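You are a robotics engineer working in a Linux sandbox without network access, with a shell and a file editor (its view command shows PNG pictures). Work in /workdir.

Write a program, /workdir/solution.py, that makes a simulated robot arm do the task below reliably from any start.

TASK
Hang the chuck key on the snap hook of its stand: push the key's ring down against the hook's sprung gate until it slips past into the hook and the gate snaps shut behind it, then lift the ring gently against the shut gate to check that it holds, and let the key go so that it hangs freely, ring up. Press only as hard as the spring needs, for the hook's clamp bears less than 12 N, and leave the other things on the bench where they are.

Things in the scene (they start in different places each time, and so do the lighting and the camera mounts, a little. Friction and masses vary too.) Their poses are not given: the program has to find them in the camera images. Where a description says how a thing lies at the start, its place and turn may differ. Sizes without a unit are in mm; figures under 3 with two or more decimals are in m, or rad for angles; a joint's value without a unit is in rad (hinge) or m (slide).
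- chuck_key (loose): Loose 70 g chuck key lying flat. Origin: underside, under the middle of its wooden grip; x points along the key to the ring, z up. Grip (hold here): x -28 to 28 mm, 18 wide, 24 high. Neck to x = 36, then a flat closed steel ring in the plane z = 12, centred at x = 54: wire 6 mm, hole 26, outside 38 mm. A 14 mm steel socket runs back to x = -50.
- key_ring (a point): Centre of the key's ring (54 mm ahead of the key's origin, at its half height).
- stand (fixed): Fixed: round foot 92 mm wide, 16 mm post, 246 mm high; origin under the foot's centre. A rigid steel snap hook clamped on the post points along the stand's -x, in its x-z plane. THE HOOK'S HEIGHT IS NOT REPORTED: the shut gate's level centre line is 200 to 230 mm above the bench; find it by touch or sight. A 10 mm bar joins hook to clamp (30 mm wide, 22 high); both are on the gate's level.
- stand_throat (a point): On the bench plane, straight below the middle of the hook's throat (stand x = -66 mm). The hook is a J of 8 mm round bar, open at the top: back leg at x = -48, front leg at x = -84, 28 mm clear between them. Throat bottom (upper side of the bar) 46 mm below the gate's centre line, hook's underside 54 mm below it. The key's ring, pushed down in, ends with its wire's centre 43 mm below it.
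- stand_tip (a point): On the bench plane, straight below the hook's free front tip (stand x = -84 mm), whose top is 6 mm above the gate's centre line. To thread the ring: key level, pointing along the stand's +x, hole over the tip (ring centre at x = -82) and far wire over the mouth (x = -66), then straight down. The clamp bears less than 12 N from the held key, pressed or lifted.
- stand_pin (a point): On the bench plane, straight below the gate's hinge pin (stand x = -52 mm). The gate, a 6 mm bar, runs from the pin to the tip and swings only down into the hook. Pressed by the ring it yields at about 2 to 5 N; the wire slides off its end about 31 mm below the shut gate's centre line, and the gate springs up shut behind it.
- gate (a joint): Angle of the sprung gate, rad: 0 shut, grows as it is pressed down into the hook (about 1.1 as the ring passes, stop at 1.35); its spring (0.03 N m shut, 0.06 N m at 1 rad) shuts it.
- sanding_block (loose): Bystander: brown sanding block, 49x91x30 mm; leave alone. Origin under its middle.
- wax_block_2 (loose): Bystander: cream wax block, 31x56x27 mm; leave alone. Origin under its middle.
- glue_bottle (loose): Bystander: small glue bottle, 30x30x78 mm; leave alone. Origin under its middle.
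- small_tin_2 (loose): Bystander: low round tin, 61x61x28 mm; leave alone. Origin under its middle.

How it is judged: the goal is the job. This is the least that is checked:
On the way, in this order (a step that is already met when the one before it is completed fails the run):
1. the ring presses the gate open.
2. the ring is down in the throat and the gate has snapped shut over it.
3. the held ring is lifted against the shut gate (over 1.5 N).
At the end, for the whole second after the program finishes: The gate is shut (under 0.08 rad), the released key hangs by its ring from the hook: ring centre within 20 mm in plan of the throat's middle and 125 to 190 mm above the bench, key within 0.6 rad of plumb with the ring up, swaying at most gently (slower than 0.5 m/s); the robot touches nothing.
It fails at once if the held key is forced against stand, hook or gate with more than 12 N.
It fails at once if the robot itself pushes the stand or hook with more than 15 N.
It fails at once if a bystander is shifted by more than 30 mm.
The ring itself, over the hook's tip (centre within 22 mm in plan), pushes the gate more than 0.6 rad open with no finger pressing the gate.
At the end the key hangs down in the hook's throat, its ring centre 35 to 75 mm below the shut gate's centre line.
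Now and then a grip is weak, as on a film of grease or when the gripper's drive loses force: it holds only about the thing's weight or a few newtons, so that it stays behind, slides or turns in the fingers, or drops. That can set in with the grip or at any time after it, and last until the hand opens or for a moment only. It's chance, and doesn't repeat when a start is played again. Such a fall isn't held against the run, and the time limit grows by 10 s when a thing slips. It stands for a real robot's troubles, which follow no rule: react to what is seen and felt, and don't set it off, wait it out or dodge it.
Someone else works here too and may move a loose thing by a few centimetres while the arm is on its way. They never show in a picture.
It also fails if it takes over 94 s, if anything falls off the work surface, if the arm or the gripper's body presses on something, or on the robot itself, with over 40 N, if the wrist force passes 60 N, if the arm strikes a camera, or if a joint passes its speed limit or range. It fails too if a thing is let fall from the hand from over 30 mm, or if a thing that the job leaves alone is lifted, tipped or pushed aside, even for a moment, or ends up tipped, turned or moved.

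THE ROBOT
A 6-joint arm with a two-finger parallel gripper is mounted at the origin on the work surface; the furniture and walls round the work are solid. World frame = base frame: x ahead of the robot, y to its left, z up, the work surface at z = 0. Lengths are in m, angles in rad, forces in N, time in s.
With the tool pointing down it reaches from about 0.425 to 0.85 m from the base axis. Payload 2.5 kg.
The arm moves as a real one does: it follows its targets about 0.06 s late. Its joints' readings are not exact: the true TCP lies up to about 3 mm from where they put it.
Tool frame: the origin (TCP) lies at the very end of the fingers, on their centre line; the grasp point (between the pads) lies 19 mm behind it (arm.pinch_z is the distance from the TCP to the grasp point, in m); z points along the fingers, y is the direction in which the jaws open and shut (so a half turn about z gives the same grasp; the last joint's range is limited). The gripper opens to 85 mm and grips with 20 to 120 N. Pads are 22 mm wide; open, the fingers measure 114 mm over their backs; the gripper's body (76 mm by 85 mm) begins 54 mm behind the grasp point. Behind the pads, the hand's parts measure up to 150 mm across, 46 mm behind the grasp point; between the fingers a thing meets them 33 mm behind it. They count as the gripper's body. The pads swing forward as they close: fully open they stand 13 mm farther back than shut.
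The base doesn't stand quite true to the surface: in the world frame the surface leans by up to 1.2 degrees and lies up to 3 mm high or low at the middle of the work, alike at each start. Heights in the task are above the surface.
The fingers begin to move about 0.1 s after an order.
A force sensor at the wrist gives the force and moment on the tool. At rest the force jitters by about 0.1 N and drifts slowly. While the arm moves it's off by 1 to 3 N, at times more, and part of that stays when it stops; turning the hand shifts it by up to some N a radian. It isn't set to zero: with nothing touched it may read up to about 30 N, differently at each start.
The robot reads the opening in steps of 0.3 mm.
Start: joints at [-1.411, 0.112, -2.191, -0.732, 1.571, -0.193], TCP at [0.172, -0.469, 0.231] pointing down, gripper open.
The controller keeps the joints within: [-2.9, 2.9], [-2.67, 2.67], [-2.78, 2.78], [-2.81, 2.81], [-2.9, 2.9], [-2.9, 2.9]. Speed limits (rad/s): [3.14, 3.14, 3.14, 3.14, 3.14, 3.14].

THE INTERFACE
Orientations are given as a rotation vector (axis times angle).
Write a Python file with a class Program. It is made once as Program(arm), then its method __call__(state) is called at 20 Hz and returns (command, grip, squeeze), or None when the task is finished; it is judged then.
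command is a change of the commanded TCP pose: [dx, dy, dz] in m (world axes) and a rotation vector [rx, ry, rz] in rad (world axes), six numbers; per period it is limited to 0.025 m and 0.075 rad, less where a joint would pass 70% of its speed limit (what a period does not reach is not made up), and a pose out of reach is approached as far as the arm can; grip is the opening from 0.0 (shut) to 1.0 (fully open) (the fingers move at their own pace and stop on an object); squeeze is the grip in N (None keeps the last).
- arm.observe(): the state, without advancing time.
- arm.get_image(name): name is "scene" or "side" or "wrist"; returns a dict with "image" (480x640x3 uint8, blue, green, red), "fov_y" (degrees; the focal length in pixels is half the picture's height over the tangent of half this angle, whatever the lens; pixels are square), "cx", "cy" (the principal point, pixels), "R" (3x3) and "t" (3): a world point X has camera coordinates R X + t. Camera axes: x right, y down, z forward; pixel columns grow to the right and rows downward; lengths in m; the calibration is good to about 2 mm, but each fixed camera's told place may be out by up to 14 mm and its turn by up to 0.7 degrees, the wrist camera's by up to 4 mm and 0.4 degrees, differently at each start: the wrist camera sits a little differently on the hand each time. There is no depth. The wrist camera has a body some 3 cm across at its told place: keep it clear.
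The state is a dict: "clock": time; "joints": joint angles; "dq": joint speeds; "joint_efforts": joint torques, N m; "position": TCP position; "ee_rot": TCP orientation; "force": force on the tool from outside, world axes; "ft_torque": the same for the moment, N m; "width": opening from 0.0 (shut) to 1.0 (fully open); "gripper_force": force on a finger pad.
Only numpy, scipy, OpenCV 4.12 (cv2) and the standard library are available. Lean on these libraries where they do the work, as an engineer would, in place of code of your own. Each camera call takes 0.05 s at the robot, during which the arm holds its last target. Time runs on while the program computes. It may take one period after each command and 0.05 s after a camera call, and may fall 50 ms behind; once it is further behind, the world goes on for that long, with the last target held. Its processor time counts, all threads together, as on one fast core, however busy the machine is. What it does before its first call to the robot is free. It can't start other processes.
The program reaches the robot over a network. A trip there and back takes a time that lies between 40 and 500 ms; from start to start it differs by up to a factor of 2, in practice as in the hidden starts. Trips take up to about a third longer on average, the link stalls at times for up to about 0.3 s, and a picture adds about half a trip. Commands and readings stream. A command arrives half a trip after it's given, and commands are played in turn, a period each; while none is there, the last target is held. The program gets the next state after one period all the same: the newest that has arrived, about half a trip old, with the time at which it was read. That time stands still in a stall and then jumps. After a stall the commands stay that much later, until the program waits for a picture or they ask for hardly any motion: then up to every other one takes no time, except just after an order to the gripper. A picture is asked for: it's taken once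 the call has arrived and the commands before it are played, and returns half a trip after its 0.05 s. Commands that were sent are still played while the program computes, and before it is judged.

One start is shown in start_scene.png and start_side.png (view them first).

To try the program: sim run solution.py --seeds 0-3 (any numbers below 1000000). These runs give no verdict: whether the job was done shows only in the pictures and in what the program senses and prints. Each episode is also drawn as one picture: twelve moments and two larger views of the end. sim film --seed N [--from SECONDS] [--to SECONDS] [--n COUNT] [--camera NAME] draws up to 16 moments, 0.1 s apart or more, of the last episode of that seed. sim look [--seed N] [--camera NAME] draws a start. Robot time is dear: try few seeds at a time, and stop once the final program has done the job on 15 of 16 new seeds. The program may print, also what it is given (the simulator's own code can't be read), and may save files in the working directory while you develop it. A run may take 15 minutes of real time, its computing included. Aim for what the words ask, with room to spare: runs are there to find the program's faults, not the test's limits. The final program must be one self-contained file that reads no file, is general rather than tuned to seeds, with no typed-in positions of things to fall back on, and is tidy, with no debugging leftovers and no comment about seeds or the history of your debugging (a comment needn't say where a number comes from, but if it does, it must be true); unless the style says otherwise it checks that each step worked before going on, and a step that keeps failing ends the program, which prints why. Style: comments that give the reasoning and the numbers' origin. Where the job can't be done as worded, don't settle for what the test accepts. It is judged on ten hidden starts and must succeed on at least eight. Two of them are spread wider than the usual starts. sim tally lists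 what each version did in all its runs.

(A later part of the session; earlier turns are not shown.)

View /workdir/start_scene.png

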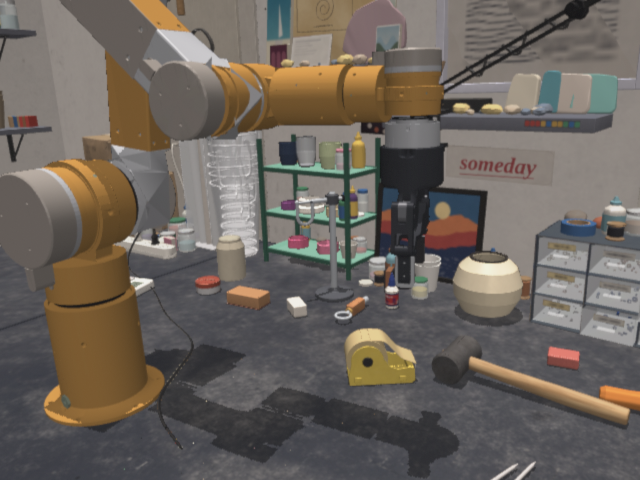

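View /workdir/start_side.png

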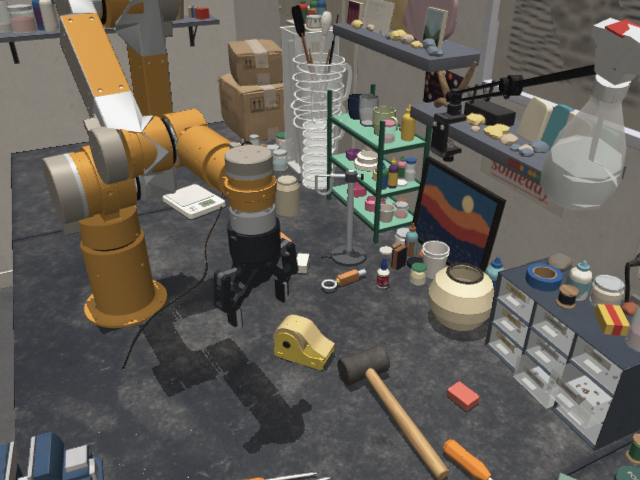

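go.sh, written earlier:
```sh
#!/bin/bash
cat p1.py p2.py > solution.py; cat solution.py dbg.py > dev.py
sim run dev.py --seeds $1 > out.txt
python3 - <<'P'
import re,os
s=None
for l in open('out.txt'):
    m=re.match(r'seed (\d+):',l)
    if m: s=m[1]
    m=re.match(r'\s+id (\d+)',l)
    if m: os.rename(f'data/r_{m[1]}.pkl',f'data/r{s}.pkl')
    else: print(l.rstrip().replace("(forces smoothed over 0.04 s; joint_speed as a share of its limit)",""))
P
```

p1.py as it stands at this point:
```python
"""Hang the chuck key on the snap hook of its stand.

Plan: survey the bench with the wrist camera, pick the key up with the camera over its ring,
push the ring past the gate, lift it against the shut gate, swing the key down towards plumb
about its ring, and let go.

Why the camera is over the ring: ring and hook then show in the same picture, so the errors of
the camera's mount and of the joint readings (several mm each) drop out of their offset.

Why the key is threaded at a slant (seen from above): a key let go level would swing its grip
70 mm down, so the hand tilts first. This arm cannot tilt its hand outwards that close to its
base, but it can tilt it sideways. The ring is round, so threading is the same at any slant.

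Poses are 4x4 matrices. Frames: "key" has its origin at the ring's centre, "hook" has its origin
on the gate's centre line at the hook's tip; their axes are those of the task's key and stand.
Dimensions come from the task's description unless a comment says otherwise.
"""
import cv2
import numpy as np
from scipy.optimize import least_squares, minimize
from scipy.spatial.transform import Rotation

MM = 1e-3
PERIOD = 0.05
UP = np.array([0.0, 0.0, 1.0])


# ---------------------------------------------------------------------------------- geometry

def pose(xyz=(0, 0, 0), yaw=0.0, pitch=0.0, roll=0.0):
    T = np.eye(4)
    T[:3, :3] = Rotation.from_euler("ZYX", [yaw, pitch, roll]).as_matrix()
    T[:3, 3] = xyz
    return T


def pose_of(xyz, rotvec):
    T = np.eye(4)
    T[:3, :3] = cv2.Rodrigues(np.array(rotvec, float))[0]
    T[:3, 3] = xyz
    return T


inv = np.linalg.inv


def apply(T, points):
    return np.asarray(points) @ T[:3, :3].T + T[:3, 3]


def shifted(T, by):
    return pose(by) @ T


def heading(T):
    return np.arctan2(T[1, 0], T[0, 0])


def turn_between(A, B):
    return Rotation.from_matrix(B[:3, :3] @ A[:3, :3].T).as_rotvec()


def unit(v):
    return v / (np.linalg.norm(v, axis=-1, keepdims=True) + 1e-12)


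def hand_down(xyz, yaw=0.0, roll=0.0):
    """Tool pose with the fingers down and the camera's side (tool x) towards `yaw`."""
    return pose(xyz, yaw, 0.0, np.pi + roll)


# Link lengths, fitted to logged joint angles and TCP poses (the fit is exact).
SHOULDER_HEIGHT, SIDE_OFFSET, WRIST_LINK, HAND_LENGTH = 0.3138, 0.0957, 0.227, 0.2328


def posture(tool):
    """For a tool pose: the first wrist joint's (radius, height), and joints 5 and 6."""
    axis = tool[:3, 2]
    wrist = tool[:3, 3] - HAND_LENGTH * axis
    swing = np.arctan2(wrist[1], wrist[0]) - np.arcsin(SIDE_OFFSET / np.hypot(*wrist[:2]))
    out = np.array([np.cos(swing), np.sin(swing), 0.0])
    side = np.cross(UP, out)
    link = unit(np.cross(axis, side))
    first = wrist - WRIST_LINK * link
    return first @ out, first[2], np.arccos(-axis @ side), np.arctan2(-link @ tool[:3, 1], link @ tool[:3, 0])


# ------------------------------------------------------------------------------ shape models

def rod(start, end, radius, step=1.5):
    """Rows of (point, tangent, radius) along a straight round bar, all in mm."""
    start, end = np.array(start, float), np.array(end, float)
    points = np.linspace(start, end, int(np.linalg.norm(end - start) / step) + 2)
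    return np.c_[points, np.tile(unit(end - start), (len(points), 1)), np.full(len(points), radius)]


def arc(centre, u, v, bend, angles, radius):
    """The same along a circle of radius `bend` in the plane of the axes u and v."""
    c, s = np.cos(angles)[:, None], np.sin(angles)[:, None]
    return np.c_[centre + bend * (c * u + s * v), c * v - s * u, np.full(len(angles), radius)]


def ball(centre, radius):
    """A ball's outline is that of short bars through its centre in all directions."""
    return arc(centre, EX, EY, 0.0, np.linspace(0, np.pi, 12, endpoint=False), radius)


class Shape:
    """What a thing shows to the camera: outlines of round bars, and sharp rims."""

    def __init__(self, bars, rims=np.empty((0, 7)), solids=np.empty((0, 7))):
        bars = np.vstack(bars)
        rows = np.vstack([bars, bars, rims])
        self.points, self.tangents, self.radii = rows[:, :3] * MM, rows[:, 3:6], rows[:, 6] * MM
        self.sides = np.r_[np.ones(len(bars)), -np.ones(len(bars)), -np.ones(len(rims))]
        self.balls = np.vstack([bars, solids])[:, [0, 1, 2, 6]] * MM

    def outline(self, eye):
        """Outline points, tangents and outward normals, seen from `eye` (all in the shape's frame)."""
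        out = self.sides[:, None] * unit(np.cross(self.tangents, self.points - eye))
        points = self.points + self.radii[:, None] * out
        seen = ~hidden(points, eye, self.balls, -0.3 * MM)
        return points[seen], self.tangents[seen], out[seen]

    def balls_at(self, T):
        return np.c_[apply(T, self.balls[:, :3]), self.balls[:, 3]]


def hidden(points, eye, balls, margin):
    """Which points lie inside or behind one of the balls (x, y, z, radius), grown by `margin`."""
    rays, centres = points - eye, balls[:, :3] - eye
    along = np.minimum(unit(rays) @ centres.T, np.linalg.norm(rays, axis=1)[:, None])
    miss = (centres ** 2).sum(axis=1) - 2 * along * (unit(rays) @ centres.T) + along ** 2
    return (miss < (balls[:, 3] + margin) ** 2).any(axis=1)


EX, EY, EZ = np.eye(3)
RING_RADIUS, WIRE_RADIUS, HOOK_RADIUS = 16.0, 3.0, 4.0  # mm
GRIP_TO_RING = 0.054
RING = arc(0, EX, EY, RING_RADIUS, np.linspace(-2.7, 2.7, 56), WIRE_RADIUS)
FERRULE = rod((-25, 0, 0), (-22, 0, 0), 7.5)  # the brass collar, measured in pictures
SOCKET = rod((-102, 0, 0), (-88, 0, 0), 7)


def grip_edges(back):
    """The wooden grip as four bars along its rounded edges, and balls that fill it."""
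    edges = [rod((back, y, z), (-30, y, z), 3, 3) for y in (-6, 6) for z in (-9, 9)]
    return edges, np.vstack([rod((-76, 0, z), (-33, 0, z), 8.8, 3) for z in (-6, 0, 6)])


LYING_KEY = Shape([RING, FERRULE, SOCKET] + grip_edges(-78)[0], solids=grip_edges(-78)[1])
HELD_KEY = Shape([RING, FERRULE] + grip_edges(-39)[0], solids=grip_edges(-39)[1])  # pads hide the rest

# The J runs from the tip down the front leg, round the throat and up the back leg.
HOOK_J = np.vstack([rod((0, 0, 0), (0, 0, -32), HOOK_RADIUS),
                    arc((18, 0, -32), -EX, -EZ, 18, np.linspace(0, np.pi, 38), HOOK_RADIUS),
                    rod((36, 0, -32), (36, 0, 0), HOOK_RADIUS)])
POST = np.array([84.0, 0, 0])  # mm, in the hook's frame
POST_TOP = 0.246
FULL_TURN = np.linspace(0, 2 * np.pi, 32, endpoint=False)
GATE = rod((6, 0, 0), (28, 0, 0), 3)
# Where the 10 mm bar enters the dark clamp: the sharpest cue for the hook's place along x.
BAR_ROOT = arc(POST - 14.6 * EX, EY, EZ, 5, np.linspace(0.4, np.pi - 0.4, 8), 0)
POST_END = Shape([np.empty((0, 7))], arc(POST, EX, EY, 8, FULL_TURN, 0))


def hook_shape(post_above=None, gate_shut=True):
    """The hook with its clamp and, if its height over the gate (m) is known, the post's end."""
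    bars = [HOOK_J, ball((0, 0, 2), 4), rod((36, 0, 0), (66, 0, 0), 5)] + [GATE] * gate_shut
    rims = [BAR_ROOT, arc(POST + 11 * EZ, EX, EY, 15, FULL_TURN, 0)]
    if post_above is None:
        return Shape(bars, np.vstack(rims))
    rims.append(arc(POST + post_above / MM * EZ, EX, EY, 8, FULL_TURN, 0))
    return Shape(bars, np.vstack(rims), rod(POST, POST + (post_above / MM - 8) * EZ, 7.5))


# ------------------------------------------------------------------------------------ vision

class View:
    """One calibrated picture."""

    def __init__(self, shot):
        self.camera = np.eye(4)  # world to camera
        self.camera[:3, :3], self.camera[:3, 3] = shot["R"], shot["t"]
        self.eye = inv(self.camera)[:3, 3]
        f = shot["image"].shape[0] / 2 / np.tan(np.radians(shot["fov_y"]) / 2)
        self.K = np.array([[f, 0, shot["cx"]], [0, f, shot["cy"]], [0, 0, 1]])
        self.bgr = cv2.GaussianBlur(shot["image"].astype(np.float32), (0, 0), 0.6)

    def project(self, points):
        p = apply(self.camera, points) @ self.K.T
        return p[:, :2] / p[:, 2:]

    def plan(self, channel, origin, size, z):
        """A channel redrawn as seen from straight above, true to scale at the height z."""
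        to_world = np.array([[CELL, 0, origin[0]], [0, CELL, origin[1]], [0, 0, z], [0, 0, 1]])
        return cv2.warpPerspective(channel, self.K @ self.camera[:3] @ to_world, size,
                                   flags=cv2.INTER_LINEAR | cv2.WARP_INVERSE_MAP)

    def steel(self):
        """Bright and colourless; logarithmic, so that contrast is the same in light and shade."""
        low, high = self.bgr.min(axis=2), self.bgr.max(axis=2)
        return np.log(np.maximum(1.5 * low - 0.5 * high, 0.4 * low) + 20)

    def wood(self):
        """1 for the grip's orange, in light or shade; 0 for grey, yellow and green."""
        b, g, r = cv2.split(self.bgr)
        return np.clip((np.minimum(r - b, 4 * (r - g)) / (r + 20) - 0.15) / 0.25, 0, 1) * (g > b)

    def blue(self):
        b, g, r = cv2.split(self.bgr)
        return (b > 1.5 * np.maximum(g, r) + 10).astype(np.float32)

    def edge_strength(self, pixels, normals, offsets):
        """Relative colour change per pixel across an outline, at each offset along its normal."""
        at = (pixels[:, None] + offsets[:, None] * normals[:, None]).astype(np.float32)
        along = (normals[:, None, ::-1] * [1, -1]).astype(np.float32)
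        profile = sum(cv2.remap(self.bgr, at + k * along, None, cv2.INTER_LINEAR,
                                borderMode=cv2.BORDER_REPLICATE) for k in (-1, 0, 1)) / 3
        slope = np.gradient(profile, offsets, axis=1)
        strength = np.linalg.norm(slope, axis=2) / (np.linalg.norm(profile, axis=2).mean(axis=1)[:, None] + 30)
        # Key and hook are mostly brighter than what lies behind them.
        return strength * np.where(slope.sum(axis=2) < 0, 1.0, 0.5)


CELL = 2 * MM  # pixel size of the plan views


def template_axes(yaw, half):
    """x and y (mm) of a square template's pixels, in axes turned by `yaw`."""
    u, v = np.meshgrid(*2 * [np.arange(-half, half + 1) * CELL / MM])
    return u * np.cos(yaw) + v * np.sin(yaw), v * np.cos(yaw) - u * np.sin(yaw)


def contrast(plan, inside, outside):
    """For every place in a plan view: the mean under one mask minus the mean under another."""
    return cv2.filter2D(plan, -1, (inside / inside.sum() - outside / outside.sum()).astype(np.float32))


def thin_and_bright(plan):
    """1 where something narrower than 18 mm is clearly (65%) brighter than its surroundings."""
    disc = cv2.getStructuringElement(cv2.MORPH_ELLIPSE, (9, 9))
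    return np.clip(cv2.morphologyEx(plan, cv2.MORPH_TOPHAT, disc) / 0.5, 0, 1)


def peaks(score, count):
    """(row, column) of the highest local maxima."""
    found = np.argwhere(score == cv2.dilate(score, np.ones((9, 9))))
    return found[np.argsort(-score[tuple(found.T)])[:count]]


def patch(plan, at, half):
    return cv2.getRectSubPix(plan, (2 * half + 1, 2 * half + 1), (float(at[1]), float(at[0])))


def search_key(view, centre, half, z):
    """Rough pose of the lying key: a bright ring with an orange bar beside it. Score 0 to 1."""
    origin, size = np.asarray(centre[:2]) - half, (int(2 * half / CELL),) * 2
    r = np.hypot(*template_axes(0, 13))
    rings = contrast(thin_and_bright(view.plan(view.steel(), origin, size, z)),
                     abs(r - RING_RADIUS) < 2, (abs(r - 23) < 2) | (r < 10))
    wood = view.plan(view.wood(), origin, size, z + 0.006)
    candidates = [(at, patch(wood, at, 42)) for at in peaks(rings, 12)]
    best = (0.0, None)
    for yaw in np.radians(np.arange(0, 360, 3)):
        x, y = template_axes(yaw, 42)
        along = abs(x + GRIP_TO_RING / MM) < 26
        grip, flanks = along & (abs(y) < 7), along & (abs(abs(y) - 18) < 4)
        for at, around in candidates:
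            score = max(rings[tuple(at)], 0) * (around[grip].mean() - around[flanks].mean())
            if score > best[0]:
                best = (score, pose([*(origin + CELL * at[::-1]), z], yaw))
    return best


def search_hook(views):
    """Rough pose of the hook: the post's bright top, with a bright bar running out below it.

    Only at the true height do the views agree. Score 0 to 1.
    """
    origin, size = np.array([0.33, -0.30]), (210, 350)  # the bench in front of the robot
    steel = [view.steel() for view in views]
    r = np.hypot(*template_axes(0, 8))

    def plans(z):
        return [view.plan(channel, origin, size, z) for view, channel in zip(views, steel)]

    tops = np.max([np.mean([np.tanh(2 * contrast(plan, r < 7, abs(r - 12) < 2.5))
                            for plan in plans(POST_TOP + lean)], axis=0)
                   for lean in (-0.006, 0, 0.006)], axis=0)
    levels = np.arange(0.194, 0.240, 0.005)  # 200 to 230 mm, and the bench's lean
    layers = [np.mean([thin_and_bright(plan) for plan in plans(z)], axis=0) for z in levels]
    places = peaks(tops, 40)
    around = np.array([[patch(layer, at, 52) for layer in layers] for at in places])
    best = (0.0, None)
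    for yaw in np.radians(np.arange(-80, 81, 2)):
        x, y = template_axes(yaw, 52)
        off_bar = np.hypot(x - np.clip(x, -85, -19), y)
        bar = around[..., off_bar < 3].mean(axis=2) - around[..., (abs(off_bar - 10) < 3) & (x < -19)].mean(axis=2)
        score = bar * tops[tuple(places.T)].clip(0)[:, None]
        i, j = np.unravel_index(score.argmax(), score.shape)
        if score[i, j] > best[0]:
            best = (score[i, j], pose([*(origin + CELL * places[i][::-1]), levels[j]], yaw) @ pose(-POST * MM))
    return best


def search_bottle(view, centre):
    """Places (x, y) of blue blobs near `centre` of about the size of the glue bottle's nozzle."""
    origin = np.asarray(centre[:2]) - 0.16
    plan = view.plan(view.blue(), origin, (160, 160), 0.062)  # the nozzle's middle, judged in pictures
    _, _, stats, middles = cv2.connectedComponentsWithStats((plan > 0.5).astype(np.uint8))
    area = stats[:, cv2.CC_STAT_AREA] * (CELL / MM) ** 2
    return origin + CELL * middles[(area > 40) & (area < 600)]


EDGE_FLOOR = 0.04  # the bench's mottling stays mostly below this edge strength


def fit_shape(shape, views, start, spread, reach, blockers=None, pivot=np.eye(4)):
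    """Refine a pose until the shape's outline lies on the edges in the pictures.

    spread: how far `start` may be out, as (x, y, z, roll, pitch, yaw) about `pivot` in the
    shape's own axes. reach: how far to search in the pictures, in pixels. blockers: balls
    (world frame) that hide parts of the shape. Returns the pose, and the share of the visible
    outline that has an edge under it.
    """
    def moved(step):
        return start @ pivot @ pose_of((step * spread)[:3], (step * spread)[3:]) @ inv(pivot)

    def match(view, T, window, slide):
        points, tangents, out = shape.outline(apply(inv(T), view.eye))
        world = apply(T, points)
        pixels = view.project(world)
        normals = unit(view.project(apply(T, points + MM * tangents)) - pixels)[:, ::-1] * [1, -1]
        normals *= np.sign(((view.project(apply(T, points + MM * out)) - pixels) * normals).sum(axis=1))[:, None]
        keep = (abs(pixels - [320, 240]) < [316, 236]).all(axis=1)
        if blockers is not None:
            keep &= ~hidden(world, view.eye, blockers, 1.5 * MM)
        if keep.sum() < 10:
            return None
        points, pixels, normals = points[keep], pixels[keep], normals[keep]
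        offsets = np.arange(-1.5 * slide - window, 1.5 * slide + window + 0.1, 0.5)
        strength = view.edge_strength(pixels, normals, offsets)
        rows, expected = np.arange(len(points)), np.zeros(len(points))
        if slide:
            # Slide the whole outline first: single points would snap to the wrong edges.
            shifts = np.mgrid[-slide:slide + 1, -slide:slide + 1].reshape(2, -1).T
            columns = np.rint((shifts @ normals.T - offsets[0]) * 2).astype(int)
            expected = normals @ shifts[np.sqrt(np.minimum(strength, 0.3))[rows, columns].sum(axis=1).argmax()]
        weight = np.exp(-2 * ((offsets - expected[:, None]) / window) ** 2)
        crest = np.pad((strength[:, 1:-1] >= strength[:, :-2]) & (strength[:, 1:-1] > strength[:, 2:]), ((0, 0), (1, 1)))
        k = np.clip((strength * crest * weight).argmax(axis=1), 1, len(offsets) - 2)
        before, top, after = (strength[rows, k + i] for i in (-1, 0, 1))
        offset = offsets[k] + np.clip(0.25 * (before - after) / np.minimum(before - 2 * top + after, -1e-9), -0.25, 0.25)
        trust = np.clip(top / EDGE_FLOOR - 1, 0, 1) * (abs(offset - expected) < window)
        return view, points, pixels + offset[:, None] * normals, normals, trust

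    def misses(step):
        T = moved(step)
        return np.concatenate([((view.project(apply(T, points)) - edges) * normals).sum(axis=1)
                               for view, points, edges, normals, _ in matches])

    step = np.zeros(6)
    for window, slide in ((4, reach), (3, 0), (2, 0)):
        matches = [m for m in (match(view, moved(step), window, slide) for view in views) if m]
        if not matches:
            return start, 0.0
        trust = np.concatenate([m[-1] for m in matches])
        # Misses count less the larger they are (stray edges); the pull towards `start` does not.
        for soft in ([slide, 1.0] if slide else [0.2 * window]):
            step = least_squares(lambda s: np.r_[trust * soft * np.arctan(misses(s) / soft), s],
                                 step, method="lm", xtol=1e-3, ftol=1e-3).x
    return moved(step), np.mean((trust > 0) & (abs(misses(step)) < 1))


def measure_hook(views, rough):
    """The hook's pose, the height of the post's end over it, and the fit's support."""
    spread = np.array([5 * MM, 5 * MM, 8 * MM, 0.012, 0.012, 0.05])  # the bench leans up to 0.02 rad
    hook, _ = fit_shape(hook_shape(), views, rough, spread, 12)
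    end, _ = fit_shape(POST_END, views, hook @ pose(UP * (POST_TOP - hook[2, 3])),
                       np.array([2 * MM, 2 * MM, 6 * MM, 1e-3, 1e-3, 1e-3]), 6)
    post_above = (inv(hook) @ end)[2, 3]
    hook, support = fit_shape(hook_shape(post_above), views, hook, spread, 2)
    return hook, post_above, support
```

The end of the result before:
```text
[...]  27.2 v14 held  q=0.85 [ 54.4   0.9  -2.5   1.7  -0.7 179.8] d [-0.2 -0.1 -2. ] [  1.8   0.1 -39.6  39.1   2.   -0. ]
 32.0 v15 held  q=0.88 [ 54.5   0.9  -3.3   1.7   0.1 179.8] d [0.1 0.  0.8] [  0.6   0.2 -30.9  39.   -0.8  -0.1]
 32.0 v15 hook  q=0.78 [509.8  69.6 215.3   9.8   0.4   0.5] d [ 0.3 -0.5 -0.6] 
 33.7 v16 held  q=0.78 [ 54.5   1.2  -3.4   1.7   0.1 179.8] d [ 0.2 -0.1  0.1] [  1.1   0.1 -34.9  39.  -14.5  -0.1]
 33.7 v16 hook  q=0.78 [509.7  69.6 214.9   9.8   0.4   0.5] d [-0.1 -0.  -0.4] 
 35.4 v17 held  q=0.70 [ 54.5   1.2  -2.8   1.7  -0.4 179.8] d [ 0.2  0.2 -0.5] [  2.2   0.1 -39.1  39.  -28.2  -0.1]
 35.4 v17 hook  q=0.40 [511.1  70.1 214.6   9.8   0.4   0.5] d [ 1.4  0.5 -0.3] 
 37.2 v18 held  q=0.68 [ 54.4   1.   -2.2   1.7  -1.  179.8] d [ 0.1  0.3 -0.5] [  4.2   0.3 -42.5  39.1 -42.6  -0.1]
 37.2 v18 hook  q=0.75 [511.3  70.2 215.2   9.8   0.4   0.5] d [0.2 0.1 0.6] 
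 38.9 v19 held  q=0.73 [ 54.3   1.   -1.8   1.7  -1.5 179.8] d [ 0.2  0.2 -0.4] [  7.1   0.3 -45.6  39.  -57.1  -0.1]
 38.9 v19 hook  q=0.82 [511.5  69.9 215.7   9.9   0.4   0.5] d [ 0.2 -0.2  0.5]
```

View /workdir/m.png

```bash
cd /workdir; python3 an.py 0 22.8 42 3; sim film --seed 0 --from 38 --to 46 --n 16 --camera scene
```

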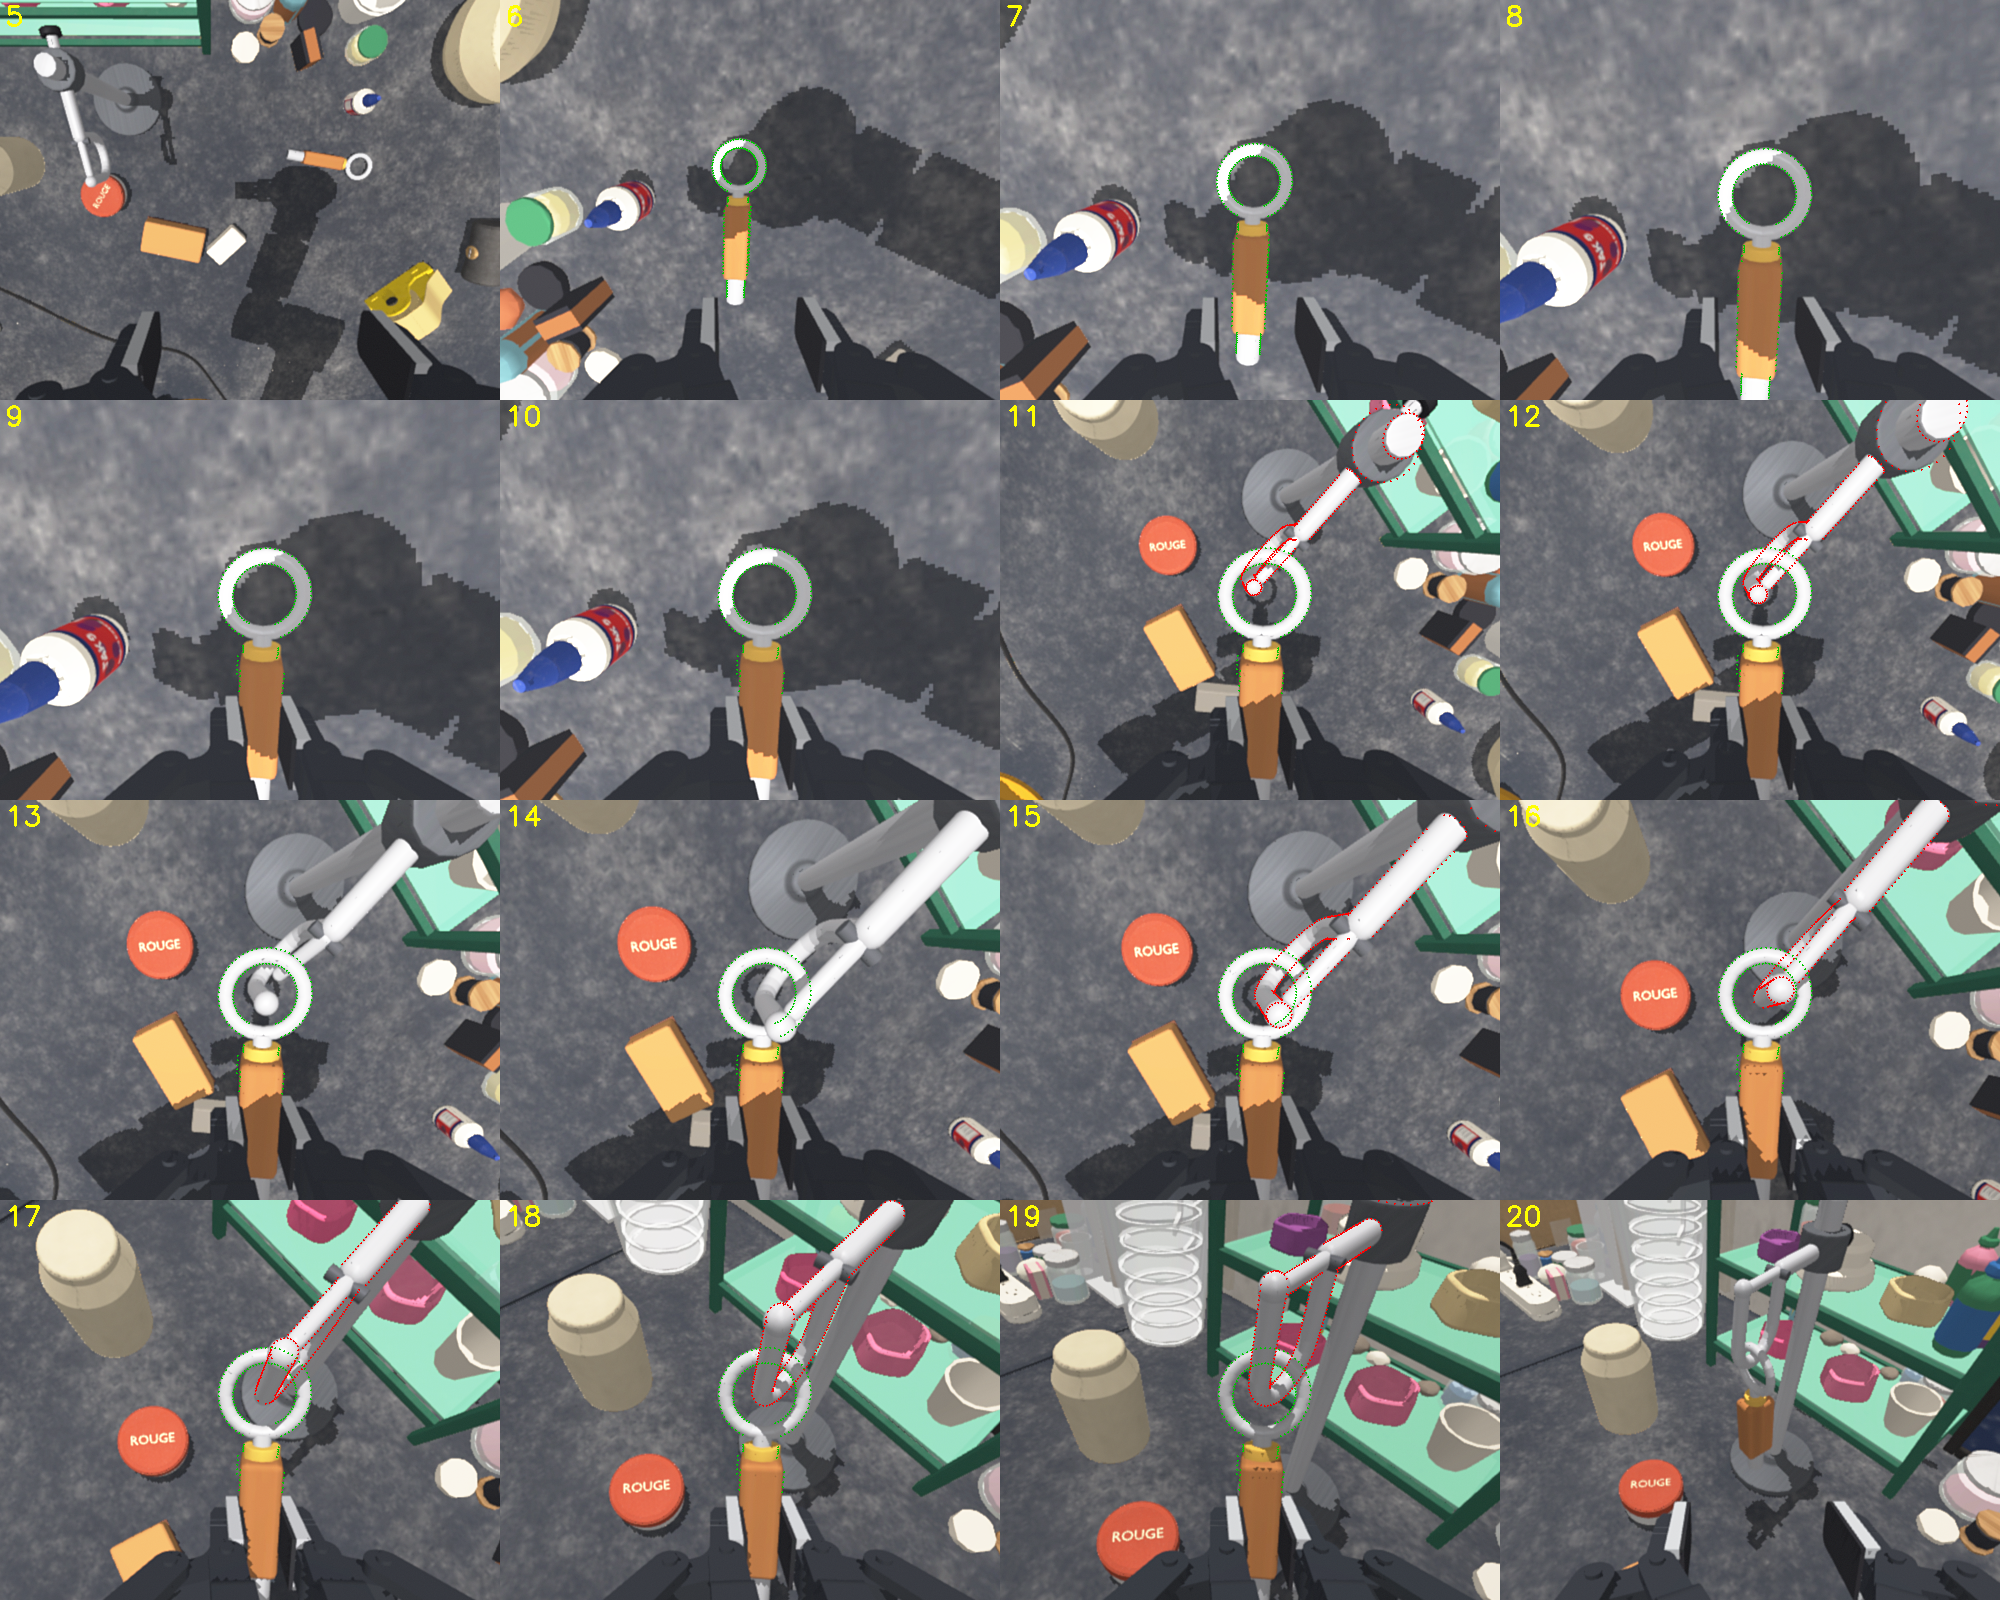

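```text
22.88 [ 2.2  0.5 15.6 39.  -0.1] F [0. 0. 0.] e [-0.1 -0.1 -0.4] w15.7 g95 thread/feel/mean_force
23.03 [ 2.2  0.4 15.6 39.  -0.1] F [-0.2 -0.4  0.3] e [-0.1 -0.1 -1.2] w15.7 g95 thread/feel/move/follow
23.19 [ 2.1  0.4 15.4 39.  -0.1] F [-0.6 -0.3  0.2] e [-0.1 -0.2 -3.5] w15.7 g95 thread/feel/move/follow
23.34 [ 2.1  0.4 12.7 39.  -0.1] F [ 0.2 -0.2  0.1] e [-0.1 -0.2 -3.8] w15.7 g95 thread/feel/move/follow
23.49 [ 2.   0.4  9.5 39.  -0. ] F [0.  0.4 0.3] e [-0.  -0.2 -3.4] w15.7 g95 thread/feel/move/follow
23.63 [ 2.1  0.4  6.8 39.  -0. ] F [ 0.  -0.5 -0.1] e [-0.  -0.2 -3.6] w15.7 g95 thread/feel/move/follow
23.79 [ 2.1  0.2  3.7 39.  -0. ] F [-0.1 -0.   1. ] e [-0.1 -0.1 -3.5] w15.7 g95 thread/feel/move/follow
23.93 [ 2.6  0.1  1.8 39.  -0.1] F [-0.3 -0.2  2.4] e [-0.6 -0.1 -4.3] w15.7 g96 thread/feel/move/follow
24.09 [ 2.4  0.2 -1.6 39.  -0.1] F [-0.5 -0.3  2.9] e [-0.5 -0.2 -3.9] w15.7 g96 thread/feel/move/follow
24.24 [ 2.2  0.3 -4.7 39.  -0.1] F [-0.2 -0.1  3.7] e [-0.2 -0.3 -2.9] w15.7 g96 thread/feel/move/follow
24.39 [ 1.8  0.3 -7.6 39.   0. ] F [-1.9 -0.1  3.2] e [ 0.2 -0.2 -0.4] w15.7 g96 thread/feel/move/settle
24.54 [ 1.8  0.2 -7.9 39.   0. ] F [-2.2 -0.2  3. ] e [ 0.2 -0.2 -0.1] w15.7 g96 thread/feel/move/settle
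24.83 [ 1.8  0.2 -7.1 39.  -0.8] F [-2.6  0.1  3.1] e [ 0.2 -0.2 -0.1] w15.7 g96 thread/feel/move/follow
24.98 [ 1.8  0.2 -7.1 39.  -0.8] F [-2.4 -0.3  2.9] e [ 0.2 -0.1 -1.6] w15.7 g96 thread/feel/move/follow
25.13 [ 2.3  0.1 -7.6 39.  -0.9] F [-2.5 -0.1  2.9] e [-0.3 -0.1 -3.9] w15.7 g96 thread/feel/move/follow
25.28 [  2.2  -0.3 -10.8  39.   -0.7] F [-2.3 -0.6  3.3] e [-0.2  0.3 -3.7] w15.7 g96 thread/feel/move/follow
25.43 [  1.9  -0.5 -14.3  38.9  -0.6] F [-2.5  0.   2.5] e [ 0.1  0.5 -3.2] w15.7 g96 thread/feel/move/follow
25.57 [  1.9  -0.4 -17.1  38.9  -0.5] F [-2.1 -0.6  1.9] e [ 0.1  0.4 -3.4] w15.7 g96 thread/feel/move/follow
25.73 [  1.9  -0.1 -20.   39.   -0.5] F [-3.  -0.3  2.4] e [ 0.1  0.1 -3.4] w15.7 g96 thread/feel/move/follow
25.88 [  2.    0.  -23.1  39.   -0.4] F [-2.3 -0.4  1.6] e [ 0.   0.  -3.3] w15.7 g95 thread/feel/move/follow
26.03 [  1.5   0.  -26.6  39.   -0.2] F [-2.5 -0.9  0.4] e [ 0.4  0.1 -2.9] w15.7 g95 thread/feel/move/follow
26.18 [  2.7  -0.  -28.4  39.   -0.3] F [-0.1 -0.6  0.2] e [-0.7 -0.1 -4. ] w15.7 g95 thread/feel/move/follow
26.32 [  2.2   0.1 -31.7  39.   -0.2] F [-0.5 -0.6 -0.1] e [-0.2 -0.1 -3.7] w15.7 g95 thread/feel/move/follow
26.48 [  2.1   0.1 -34.7  39.   -0.1] F [-0.2 -0.8  0.1] e [-0.2 -0.1 -2.9] w15.7 g95 thread/feel/move/follow
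26.62 [  2.    0.2 -37.3  39.   -0. ] F [-0.4 -0.6 -0.2] e [ 0.  -0.1 -0.6] w15.7 g95 thread/feel/move/settle
26.78 [  2.1   0.1 -37.6  39.   -0. ] F [ 0.  -0.8  0.1] e [-0.1 -0.1 -0.4] w15.7 g95 thread/feel/move/settle
27.27 [  1.8   0.1 -39.6  39.1   2. ] F [-0.1 -0.4 -0. ] e [-0.  -0.1 -0.3] w15.7 g95 pull_on_gate/feel/move/follow
27.42 [  1.8   0.1 -39.6  39.1   2. ] F [-0.  -0.5  0. ] e [ 0.  -0.1  2. ] w15.7 g95 pull_on_gate/feel/move/follow
27.56 [  1.6   0.2 -38.3  39.1   1.9] F [ 0.1 -0.5 -0.1] e [ 0.3 -0.2  5.1] w15.7 g95 pull_on_gate/feel/move/follow
27.72 [  1.3   0.7 -33.4  39.1   1.6] F [-0.1  0.  -0.3] e [ 0.7 -0.6  4.9] w15.7 g95 pull_on_gate/feel/move/follow
27.87 [  1.7   0.3 -28.1  39.1   1.2] F [-0.3 -0.8  0.2] e [ 0.3 -0.3  4.4] w15.7 g95 pull_on_gate/feel/move/follow
28.02 [  1.8   0.2 -23.3  39.    0.9] F [ 0.3 -0.1  0. ] e [ 0.2 -0.2  4.3] w15.7 g95 pull_on_gate/feel/move/follow
28.16 [  1.9   0.1 -18.8  39.    0.6] F [ 0.3 -0.3 -0.4] e [ 0.2 -0.1  4.5] w15.7 g95 pull_on_gate/feel/move/follow
28.31 [  1.9   0.1 -14.1  39.    0.3] F [-0.3 -0.2  0. ] e [ 0.1 -0.1  3.4] w15.7 g95 pull_on_gate/feel/move/follow
28.47 [ 2.1  0.1 -9.8 39.  -0. ] F [-0.2 -0.5  0. ] e [-0.1 -0.1 -0.2] w15.7 g95 pull_on_gate/feel/move/settle
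28.62 [ 2.   0.1 -9.5 39.  -0. ] F [ 0.1 -0.3 -0.3] e [ 0.1 -0.1 -0.4] w15.7 g95 pull_on_gate/feel/move/settle
28.76 [ 2.   0.1 -9.5 39.  -0. ] F [0.1 0.  0.1] e [ 0.1 -0.1 -0.5] w15.7 g95 pull_on_gate/mean_force
28.91 [ 2.   0.1 -9.5 39.  -0. ] F [-0.2 -0.   0. ] e [ 0.  -0.1 -0.5] w15.7 g95 pull_on_gate/mean_force
29.06 [ 2.   0.1 -9.5 39.  -0. ] F [-0.2  0.   0.1] e [ 0.  -0.1 -0.2] w15.7 g95 pull_on_gate/follow_up/follow
29.21 [ 1.9  0.1 -9.6 39.  -0. ] F [-0.1 -0.4 -0.1] e [ 0.1 -0.1  0.1] w15.7 g95 pull_on_gate/follow_up/follow
29.37 [ 1.9  0.2 -9.5 39.   0. ] F [-0.1 -0.5  0.1] e [ 0.1 -0.1  0.4] w15.7 g95 pull_on_gate/follow_up/follow
29.52 [ 1.9  0.1 -9.  39.  -0. ] F [-0.2 -0.  -0.4] e [ 0.1 -0.1  0.2] w15.7 g95 pull_on_gate/follow_up/follow
29.67 [ 1.8  0.1 -8.8 39.   0. ] F [ 0.1 -0.4 -1.5] e [ 0.2 -0.1  0.2] w15.7 g95 pull_on_gate/follow_up/follow
29.82 [ 1.8  0.1 -8.5 39.   0. ] F [ 0.2  0.2 -1.7] e [ 0.2 -0.1  0.2] w15.7 g95 pull_on_gate/follow_up/follow
29.97 [ 1.7  0.1 -8.2 39.   0. ] F [ 0.5  0.1 -2.3] e [ 0.3 -0.1  0.3] w15.7 g95 pull_on_gate/follow_up/follow
30.12 [ 1.7  0.1 -7.9 39.   0. ] F [ 0.7 -0.5 -3. ] e [ 0.3 -0.1  0.2] w15.7 g95 pull_on_gate/mean_force
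30.15 [ 1.7  0.1 -7.9 39.   0. ] F [ 0.3 -0.6 -2.9] e [ 0.3 -0.1  0.1] w15.7 g95 pull_on_gate/mean_force
30.42 [ 1.7  0.1 -7.7 39.   0. ] F [ 0.4 -0.5 -3.5] e [ 0.3 -0.1 -0.1] w15.7 g95 pull_on_gate/mean_force
30.57 [ 1.7  0.1 -7.7 39.   0. ] F [ 0.1 -0.8 -3.4] e [ 0.3 -0.  -0.1] w15.7 g95 pull_on_gate/mean_force
30.71 [ 1.8  0.1 -7.7 39.   0. ] F [ 0.  -0.7 -3.7] e [ 0.2 -0.  -0.1] w15.7 g95 swing_down/feel/mean_force
30.86 [ 1.8  0.1 -7.6 39.   0. ] F [-0.1 -0.8 -3.5] e [ 0.1 -0.  -1.6] w15.7 g95 swing_down/feel/move/follow
31.02 [ 1.8  0.1 -7.6 39.  -0. ] F [-0.9 -0.8 -3.9] e [-0.3 -0.  -6.7] w15.7 g95 swing_down/feel/move/follow
31.17 [ 3.4  0.1 -9.1 39.  -0.3] F [-0.  -0.1  0. ] e [ -2.2  -0.3 -10.5] w15.7 g96 swing_down/feel/move/follow
31.32 [  2.3   0.4 -16.2  39.   -0.2] F [ 0.2 -0.3 -0.3] e [-1.4 -0.5 -9. ] w15.7 g96 swing_down/feel/move/follow
31.46 [  1.6   0.6 -22.2  39.   -0.1] F [-0.8  0.1  0.8] e [-1.  -0.7 -8.2] w15.7 g96 swing_down/feel/move/follow
31.62 [  0.9   0.3 -28.5  39.   -0.1] F [-0.4 -0.6  0.5] e [-0.4 -0.4 -3.4] w15.7 g96 swing_down/feel/move/follow
31.77 [  0.4   0.3 -31.8  39.   -0. ] F [-0.   0.  -0.2] e [ 0.1 -0.2 -0.1] w15.7 g96 swing_down/feel/move/settle
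32.09 [  0.4   0.7 -30.3  39.   -0.8] F [ 0.1 -0.3 -0.1] e [ 0.1 -0.6 -0.7] w15.7 g96 swing_down/move/follow
32.25 [  0.   -0.3 -31.1  39.   -0.3] F [ 0.  -0.4 -0.5] e [ 0.4  0.4 -0.7] w15.7 g96 swing_down/follow
32.40 [  0.5  -0.4 -31.3  39.   -0.1] F [-0.2  0.2  0.2] e [-0.   0.4 -1.8] w15.7 g96 swing_down/follow
32.55 [  1.2   0.4 -31.   39.1  -1. ] F [ 0.1 -0.4  0.4] e [-0.5 -0.3 -4.1] w15.7 g96 swing_down/follow
32.70 [  0.9   0.4 -31.9  39.   -3.2] F [0.5 0.1 0.5] e [-0.  -0.1 -4.4] w15.7 g96 swing_down/follow
32.85 [  0.8   0.2 -32.8  39.   -6. ] F [-0.6 -0.8 -0.2] e [ 0.2  0.3 -4.3] w15.7 g96 swing_down/follow
33.00 [  1.    0.  -33.4  39.   -8.9] F [-0.5 -0.5  0.5] e [ 0.1  0.5 -4.2] w15.7 g96 swing_down/follow
33.14 [  1.1  -0.1 -34.1  39.  -11.5] F [ 0.9  0.1 -0.7] e [ 0.   0.5 -3.3] w15.7 g96 swing_down/follow
33.30 [  1.   -0.3 -35.1  39.  -13.6] F [ 0.3 -0.1  0.1] e [-0.1  0.4 -0.9] w15.7 g96 swing_down/follow
33.45 [  1.1  -0.1 -35.1  39.  -14.3] F [-0.2 -0.1  0.2] e [-0.2  0.1 -0.4] w15.7 g96 swing_down/settle
33.60 [  1.4  -0.1 -34.3  39.  -14.4] F [-0.3 -0.4 -0.4] e [-0.4 -0.1 -0.7] w15.7 g96 swing_down/move/follow
33.89 [  1.2   0.1 -34.5  39.  -14.5] F [-0.1 -0.6  0.3] e [-0.3 -0.1 -0.9] w15.7 g96 swing_down/follow
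34.04 [  0.9   0.2 -34.7  39.  -14.5] F [ 0.  -0.6  0.2] e [ 0.  -0.1 -1.3] w15.7 g96 swing_down/follow
34.18 [  1.2   0.2 -34.5  39.1 -14.9] F [-0.2 -0.3  0. ] e [ 0.1  0.3 -3.3] w15.7 g96 swing_down/follow
34.34 [  1.3   0.1 -34.9  39.1 -16.8] F [ 0.5 -0.4 -0.1] e [ 0.4  0.7 -4.3] w15.7 g96 swing_down/follow
34.49 [  1.4  -0.1 -36.   39.  -19.5] F [ 0.1 -0.4  0.3] e [ 0.7  1.  -4. ] w15.7 g96 swing_down/follow
34.64 [  1.7  -0.3 -36.8  39.  -22.4] F [-0.4 -0.3  0.4] e [ 0.7  1.3 -3.9] w15.7 g96 swing_down/follow
34.79 [  2.   -0.4 -37.5  39.  -25.2] F [0.3 0.  0.3] e [ 0.4  1.3 -3.2] w15.7 g96 swing_down/follow
34.94 [  2.1  -0.7 -38.6  39.  -27.5] F [-0.2 -0.5 -0.6] e [ 0.   1.  -1.1] w15.7 g96 swing_down/follow
35.09 [  2.1  -0.6 -39.1  39.  -28.6] F [ 0.3 -0.9 -0.3] e [-0.2  0.5  0.1] w15.7 g96 swing_down/settle
35.24 [  2.2  -0.2 -38.5  39.  -28.8] F [-0.2 -0.8  0.3] e [-0.3  0.1 -0.3] w15.7 g96 swing_down/settle
35.53 [  0.6  -0.  -38.9  39.  -28.2] F [-0.4 -1.1 -0.1] e [ 1.2  0.4 -0.4] w15.7 g96 swing_down/move/follow
35.67 [  1.5   0.4 -37.8  39.1 -28.7] F [ 0.2 -0.7  0.2] e [ 0.4 -0.2 -1.2] w15.7 g96 swing_down/follow
35.83 [  1.7   0.5 -38.4  39.  -28.9] F [-0.7 -0.1  0. ] e [ 0.7 -0.  -1.5] w15.7 g96 swing_down/follow
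35.98 [  2.8   0.  -37.4  39.2 -29.8] F [ 0.2 -0.6  0.8] e [ 0.2  0.9 -4.1] w15.7 g96 swing_down/follow
36.13 [  2.9  -0.1 -38.3  39.1 -32. ] F [-1.  -0.7  0.3] e [ 0.7  1.4 -4.3] w15.7 g96 swing_down/follow
36.28 [  3.2  -0.3 -39.6  39.1 -34.8] F [-0.6 -0.9 -0.4] e [ 0.9  1.8 -3.6] w15.7 g96 swing_down/follow
36.43 [  3.7  -0.5 -40.5  39.1 -37.7] F [-0.6 -0.7 -0.2] e [ 0.9  1.9 -3.3] w15.7 g96 swing_down/follow
36.58 [  3.6  -0.3 -41.7  39.  -40.5] F [-0.3 -0.2  0.2] e [ 1.   1.4 -1.9] w15.7 g96 swing_down/follow
36.73 [  3.8  -0.4 -42.9  38.9 -42.4] F [-0.5 -0.4 -0.5] e [0.3 0.7 0.1] w15.7 g96 swing_down/follow
36.88 [  3.9  -0.1 -42.4  39.  -43.1] F [-0.2 -0.3  0.1] e [-0.1  0.1  0.1] w15.7 g96 swing_down/settle
37.03 [  4.    0.2 -43.1  39.1 -42.6] F [-0.1 -0.7  0.1] e [-0.1  0.1 -0.1] w15.7 g96 swing_down/move/follow
37.33 [  4.1   0.4 -42.3  39.2 -42.7] F [ 0.1 -0.7 -0.2] e [-0.1 -0.2 -0.3] w15.7 g96 swing_down/follow
37.47 [  4.1  -0.1 -41.4  39.1 -43.2] F [-0.1 -0.6 -0.3] e [-0.1  0.4 -1.3] w15.7 g96 swing_down/follow
37.62 [  3.9   0.4 -41.2  39.1 -43.7] F [-0.7 -1.2 -0.4] e [ 1.2  0.8 -2.9] w15.7 g96 swing_down/follow
37.77 [  4.2   0.4 -41.9  39.1 -45.5] F [-0.7 -0.9 -0. ] e [ 2.   1.4 -3.4] w15.7 g96 swing_down/follow
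37.92 [  4.7   0.2 -43.3  39.  -48.2] F [-0.1 -1.2 -0. ] e [ 2.3  1.7 -2.6] w15.7 g96 swing_down/follow
38.08 [  5.2   0.1 -44.2  39.1 -51.1] F [-0.4 -0.4  0.5] e [ 2.4  1.9 -2.2] w15.7 g96 swing_down/follow
38.22 [  5.8   0.1 -44.9  39.1 -53.8] F [-0.3 -1.2  0.4] e [ 2.2  1.7 -1.8] w15.7 g96 swing_down/follow
38.37 [  6.3  -0.  -46.   39.  -56.2] F [-0.4 -1.3  0.3] e [ 1.2  0.9 -0.1] w15.7 g96 swing_down/follow
38.52 [  6.7   0.  -46.   39.  -57.3] F [-0.5 -0.7 -0.2] e [0.3 0.1 0.4] w15.7 g96 swing_down/settle
38.67 [  6.8   0.1 -45.3  39.1 -57.5] F [-0.5 -0.3 -0.6] e [ 0.1 -0.1 -0.2] w15.7 g96 swing_down/settle
38.97 [  6.9   0.6 -46.   39.  -57.1] F [-0.2 -0.4 -0.5] e [ 0.3 -0.3  0.3] w15.7 g96 swing_down/move/follow
39.12 [  7.    0.1 -44.7  39.1 -57.5] F [-0.6 -0.2 -0.3] e [-0.2 -0.1 -0.8] w15.7 g96 swing_down/feel/move/follow
39.26 [  7.    0.  -44.9  39.  -57.5] F [-0.4 -0.2 -0.3] e [-0.1 -0.1 -1.1] w15.7 g96 swing_down/feel/move/follow
39.42 [  6.9   0.1 -45.3  39.  -57.5] F [-0.5 -0.5 -0. ] e [-0.1 -0.2 -1.5] w15.7 g96 swing_down/feel/move/follow
39.56 [  6.9   0.  -46.3  39.  -57.5] F [-0.2 -0.4 -0.3] e [-0.  -0.3 -1.4] w15.7 g96 swing_down/feel/move/follow
39.72 [  6.9  -0.1 -47.2  39.  -57.5] F [-0.2 -0.6  0. ] e [-0.  -0.2 -1.3] w15.7 g96 swing_down/feel/move/follow
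39.87 [  6.8  -0.2 -48.1  39.  -57.5] F [-0.4 -0.5  0. ] e [-0.  -0.2 -1.3] w15.7 g96 swing_down/feel/move/follow
40.02 [  6.8  -0.3 -49.   39.  -57.5] F [-0.2 -0.6 -0.3] e [-0.  -0.2 -1.3] w15.7 g96 swing_down/feel/move/follow
40.17 [  6.8  -0.4 -49.9  39.  -57.5] F [-0.1 -0.3 -0.1] e [-0.  -0.2 -1.3] w15.7 g96 swing_down/feel/move/follow
40.32 [  6.8  -0.5 -50.7  39.  -57.5] F [-0.5 -0.7 -0.3] e [-0.  -0.2 -1.3] w15.7 g96 swing_down/feel/move/follow
40.47 [  6.8  -0.6 -51.6  39.  -57.5] F [-0.1 -0.1 -0.1] e [-0.  -0.2 -1.3] w15.7 g96 swing_down/feel/move/follow
40.61 [  6.8  -0.7 -52.4  39.  -57.5] F [-0.2 -0.3 -0.4] e [-0.  -0.2 -1.3] w15.7 g96 swing_down/feel/move/follow
40.77 [  6.8  -0.8 -53.4  39.  -57.5] F [-0.6 -0.4 -0.1] e [-0.  -0.2 -1.1] w15.7 g96 swing_down/feel/move/follow
40.92 [  6.7  -0.8 -54.   39.  -57.5] F [-0.5 -0.3  0.1] e [ 0.  -0.2 -0.5] w15.7 g96 swing_down/feel/move/settle
41.07 [  6.7  -0.8 -54.1  39.  -57.5] F [-0.5 -0.5  0.1] e [ 0.  -0.1 -0.4] w15.7 g96 swing_down/feel/move/settle
41.21 [  6.7  -0.8 -54.1  39.  -57.5] F [-0.7 -0.5 -0. ] e [ 0.  -0.1 -0.4] w15.7 g96 let_go/set_jaws/wait
41.37 [  6.8  -0.8 -53.9  39.1 -57.6] F [-0.5 -0.4  0.4] e [-0.  -0.2 -0.6] w27.7 g0 let_go/set_jaws/wait
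41.52 [  6.7  -0.8 -54.   39.  -57.6] F [-0.4 -0.1  0.4] e [-0.  -0.2 -0.6] w50.0 g0 let_go/set_jaws/wait
41.67 [  6.7  -0.8 -53.9  39.  -57.6] F [-0.2 -0.1  0.4] e [-0.4 -0.6 -0.3] w59.9 g0 let_go/move/follow
41.81 [  6.6  -1.  -54.   39.2 -57.6] F [-0.3 -0.2  0.2] e [-4.3 -5.   3.5] w59.9 g0 let_go/move/follow
41.97 [  1.9  -4.3 -51.2  39.2 -57.5] F [-0.  -0.9 -0.2] e [-10.2 -12.4   9.8] w59.9 g0 let_go/move/follow
picture: /workdir/pics/part_0_0.png
```

View /workdir/pics/part_0_0.png

```bash
cd /workdir; sed -i 's/^RING = arc(0, EX, EY, RING_RADIUS, np.linspace(-2.7, 2.7, 56), WIRE_RADIUS)/# In pictures the ring is a polygon, a little inside its nominal circle. With 15.8 mm its\n# distance from the camera agrees with the height at which it is felt to touch the gate.\nRING = arc(0, EX, EY, 15.8, np.linspace(-2.7, 2.7, 56), WIRE_RADIUS)/' p1.py; ./go.sh 1-6 | grep -v drawn
```

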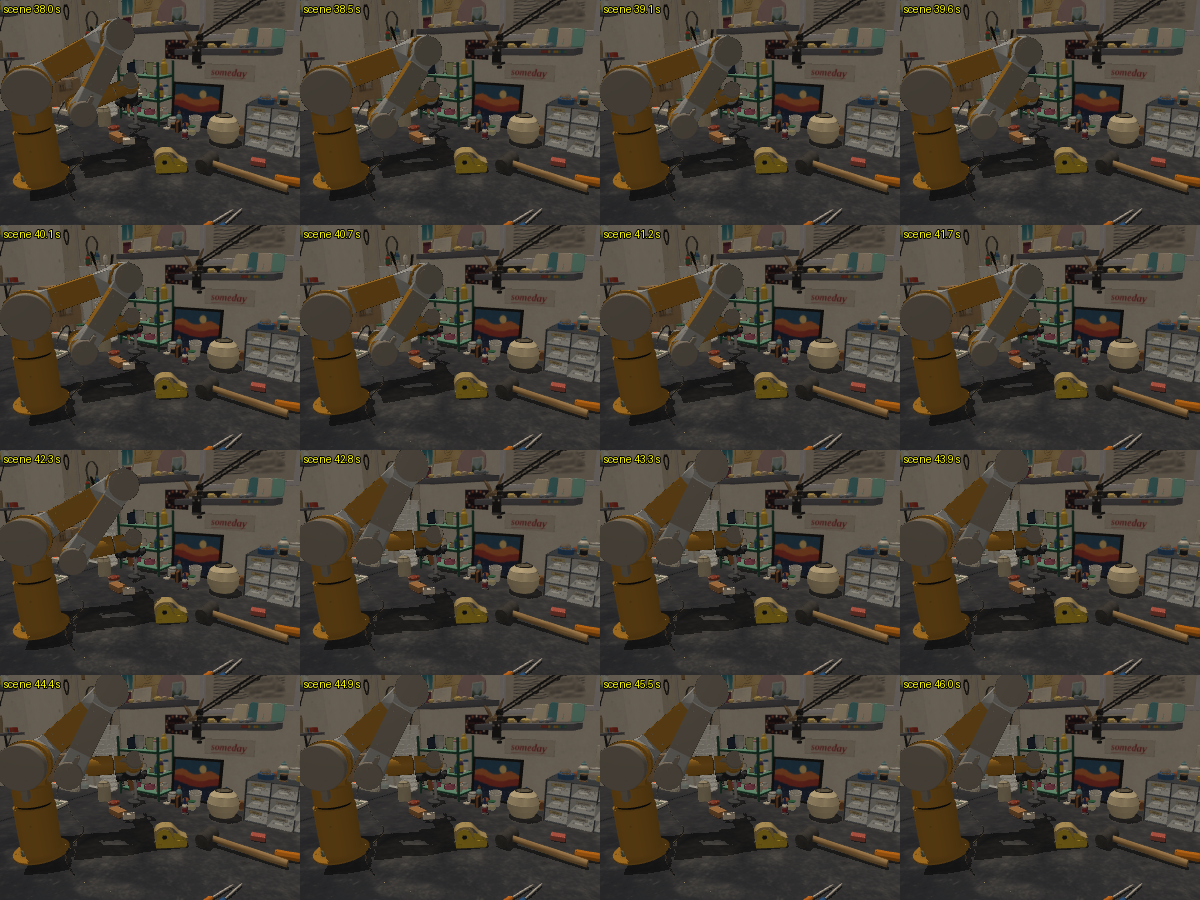

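```text
seed 1: ran (36.93 s, 0.62 s of it while the program computed)
  peaks : {'wrist_N': 9.35, 'joint_speed': 0.85}
  printed:
    [  8.5 s] hook at [0.458 0.079 0.222], heading 0.41 (support 0.57); slant 45, swing 60 degrees
    [ 34.0 s] lifted against the gate with -0.1 N, ring at 0.4 mm
    [ 35.6 s] stopped: it has moved far in the fingers
seed 2: ran (47.51 s, 0.94 s of it while the program computed)
  peaks : {'wrist_N': 4.42, 'joint_speed': 0.55}; upsets: ['chuck_key was moved 19 mm at 11.1 s']
  printed:
    [  8.7 s] hook at [0.494 0.014 0.202], heading 0.04 (support 0.62); slant 48, swing 58 degrees
    [ 12.1 s] the key is 20 mm from where it was seen
    [ 30.5 s] lifted against the gate with 3.4 N, ring at -7.7 mm
seed 3: ran (19.19 s, 0.79 s of it while the program computed)
  peaks : {'wrist_N': 3.89, 'joint_speed': 0.36}; upsets: ['chuck_key was moved 25 mm at 10.8 s']
  printed:
    [  8.7 s] hook at [ 0.459 -0.009  0.214], heading -0.23 (support 0.54); slant -51, swing 58 degrees
    [ 12.2 s] the key is 21 mm from where it was seen
    [ 17.8 s] stopped: the gripper has lost its force
seed 4: ran (44.59 s, 0.62 s of it while the program computed)
  peaks : {'wrist_N': 6.41, 'joint_speed': 0.48}
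  printed:
    [  8.7 s] hook at [ 0.505 -0.008  0.217], heading 0.03 (support 0.45); slant 42, swing 58 degrees
    [ 29.1 s] lifted against the gate with 4.4 N, ring at -6.6 mm
seed 5: ran (45.13 s, 0.57 s of it while the program computed)
  peaks : {'wrist_N': 6.78, 'joint_speed': 0.4}
  printed:
    [  8.7 s] hook at [0.465 0.03  0.207], heading 0.02 (support 0.58); slant -51, swing 50 degrees
    [ 29.6 s] lifted against the gate with 4.2 N, ring at -7.0 mm
seed 6: ran (37.06 s, 0.76 s of it while the program computed)
  peaks : {'wrist_N': 10.55, 'joint_speed': 0.95}
  printed:
    [  8.6 s] hook at [0.456 0.095 0.22 ], heading -0.02 (support 0.54); slant -51, swing 58 degrees
    [ 34.0 s] lifted against the gate with 1.2 N, ring at 1.3 mm
    [ 35.7 s] stopped: it has moved far in the fingers
6 run
```

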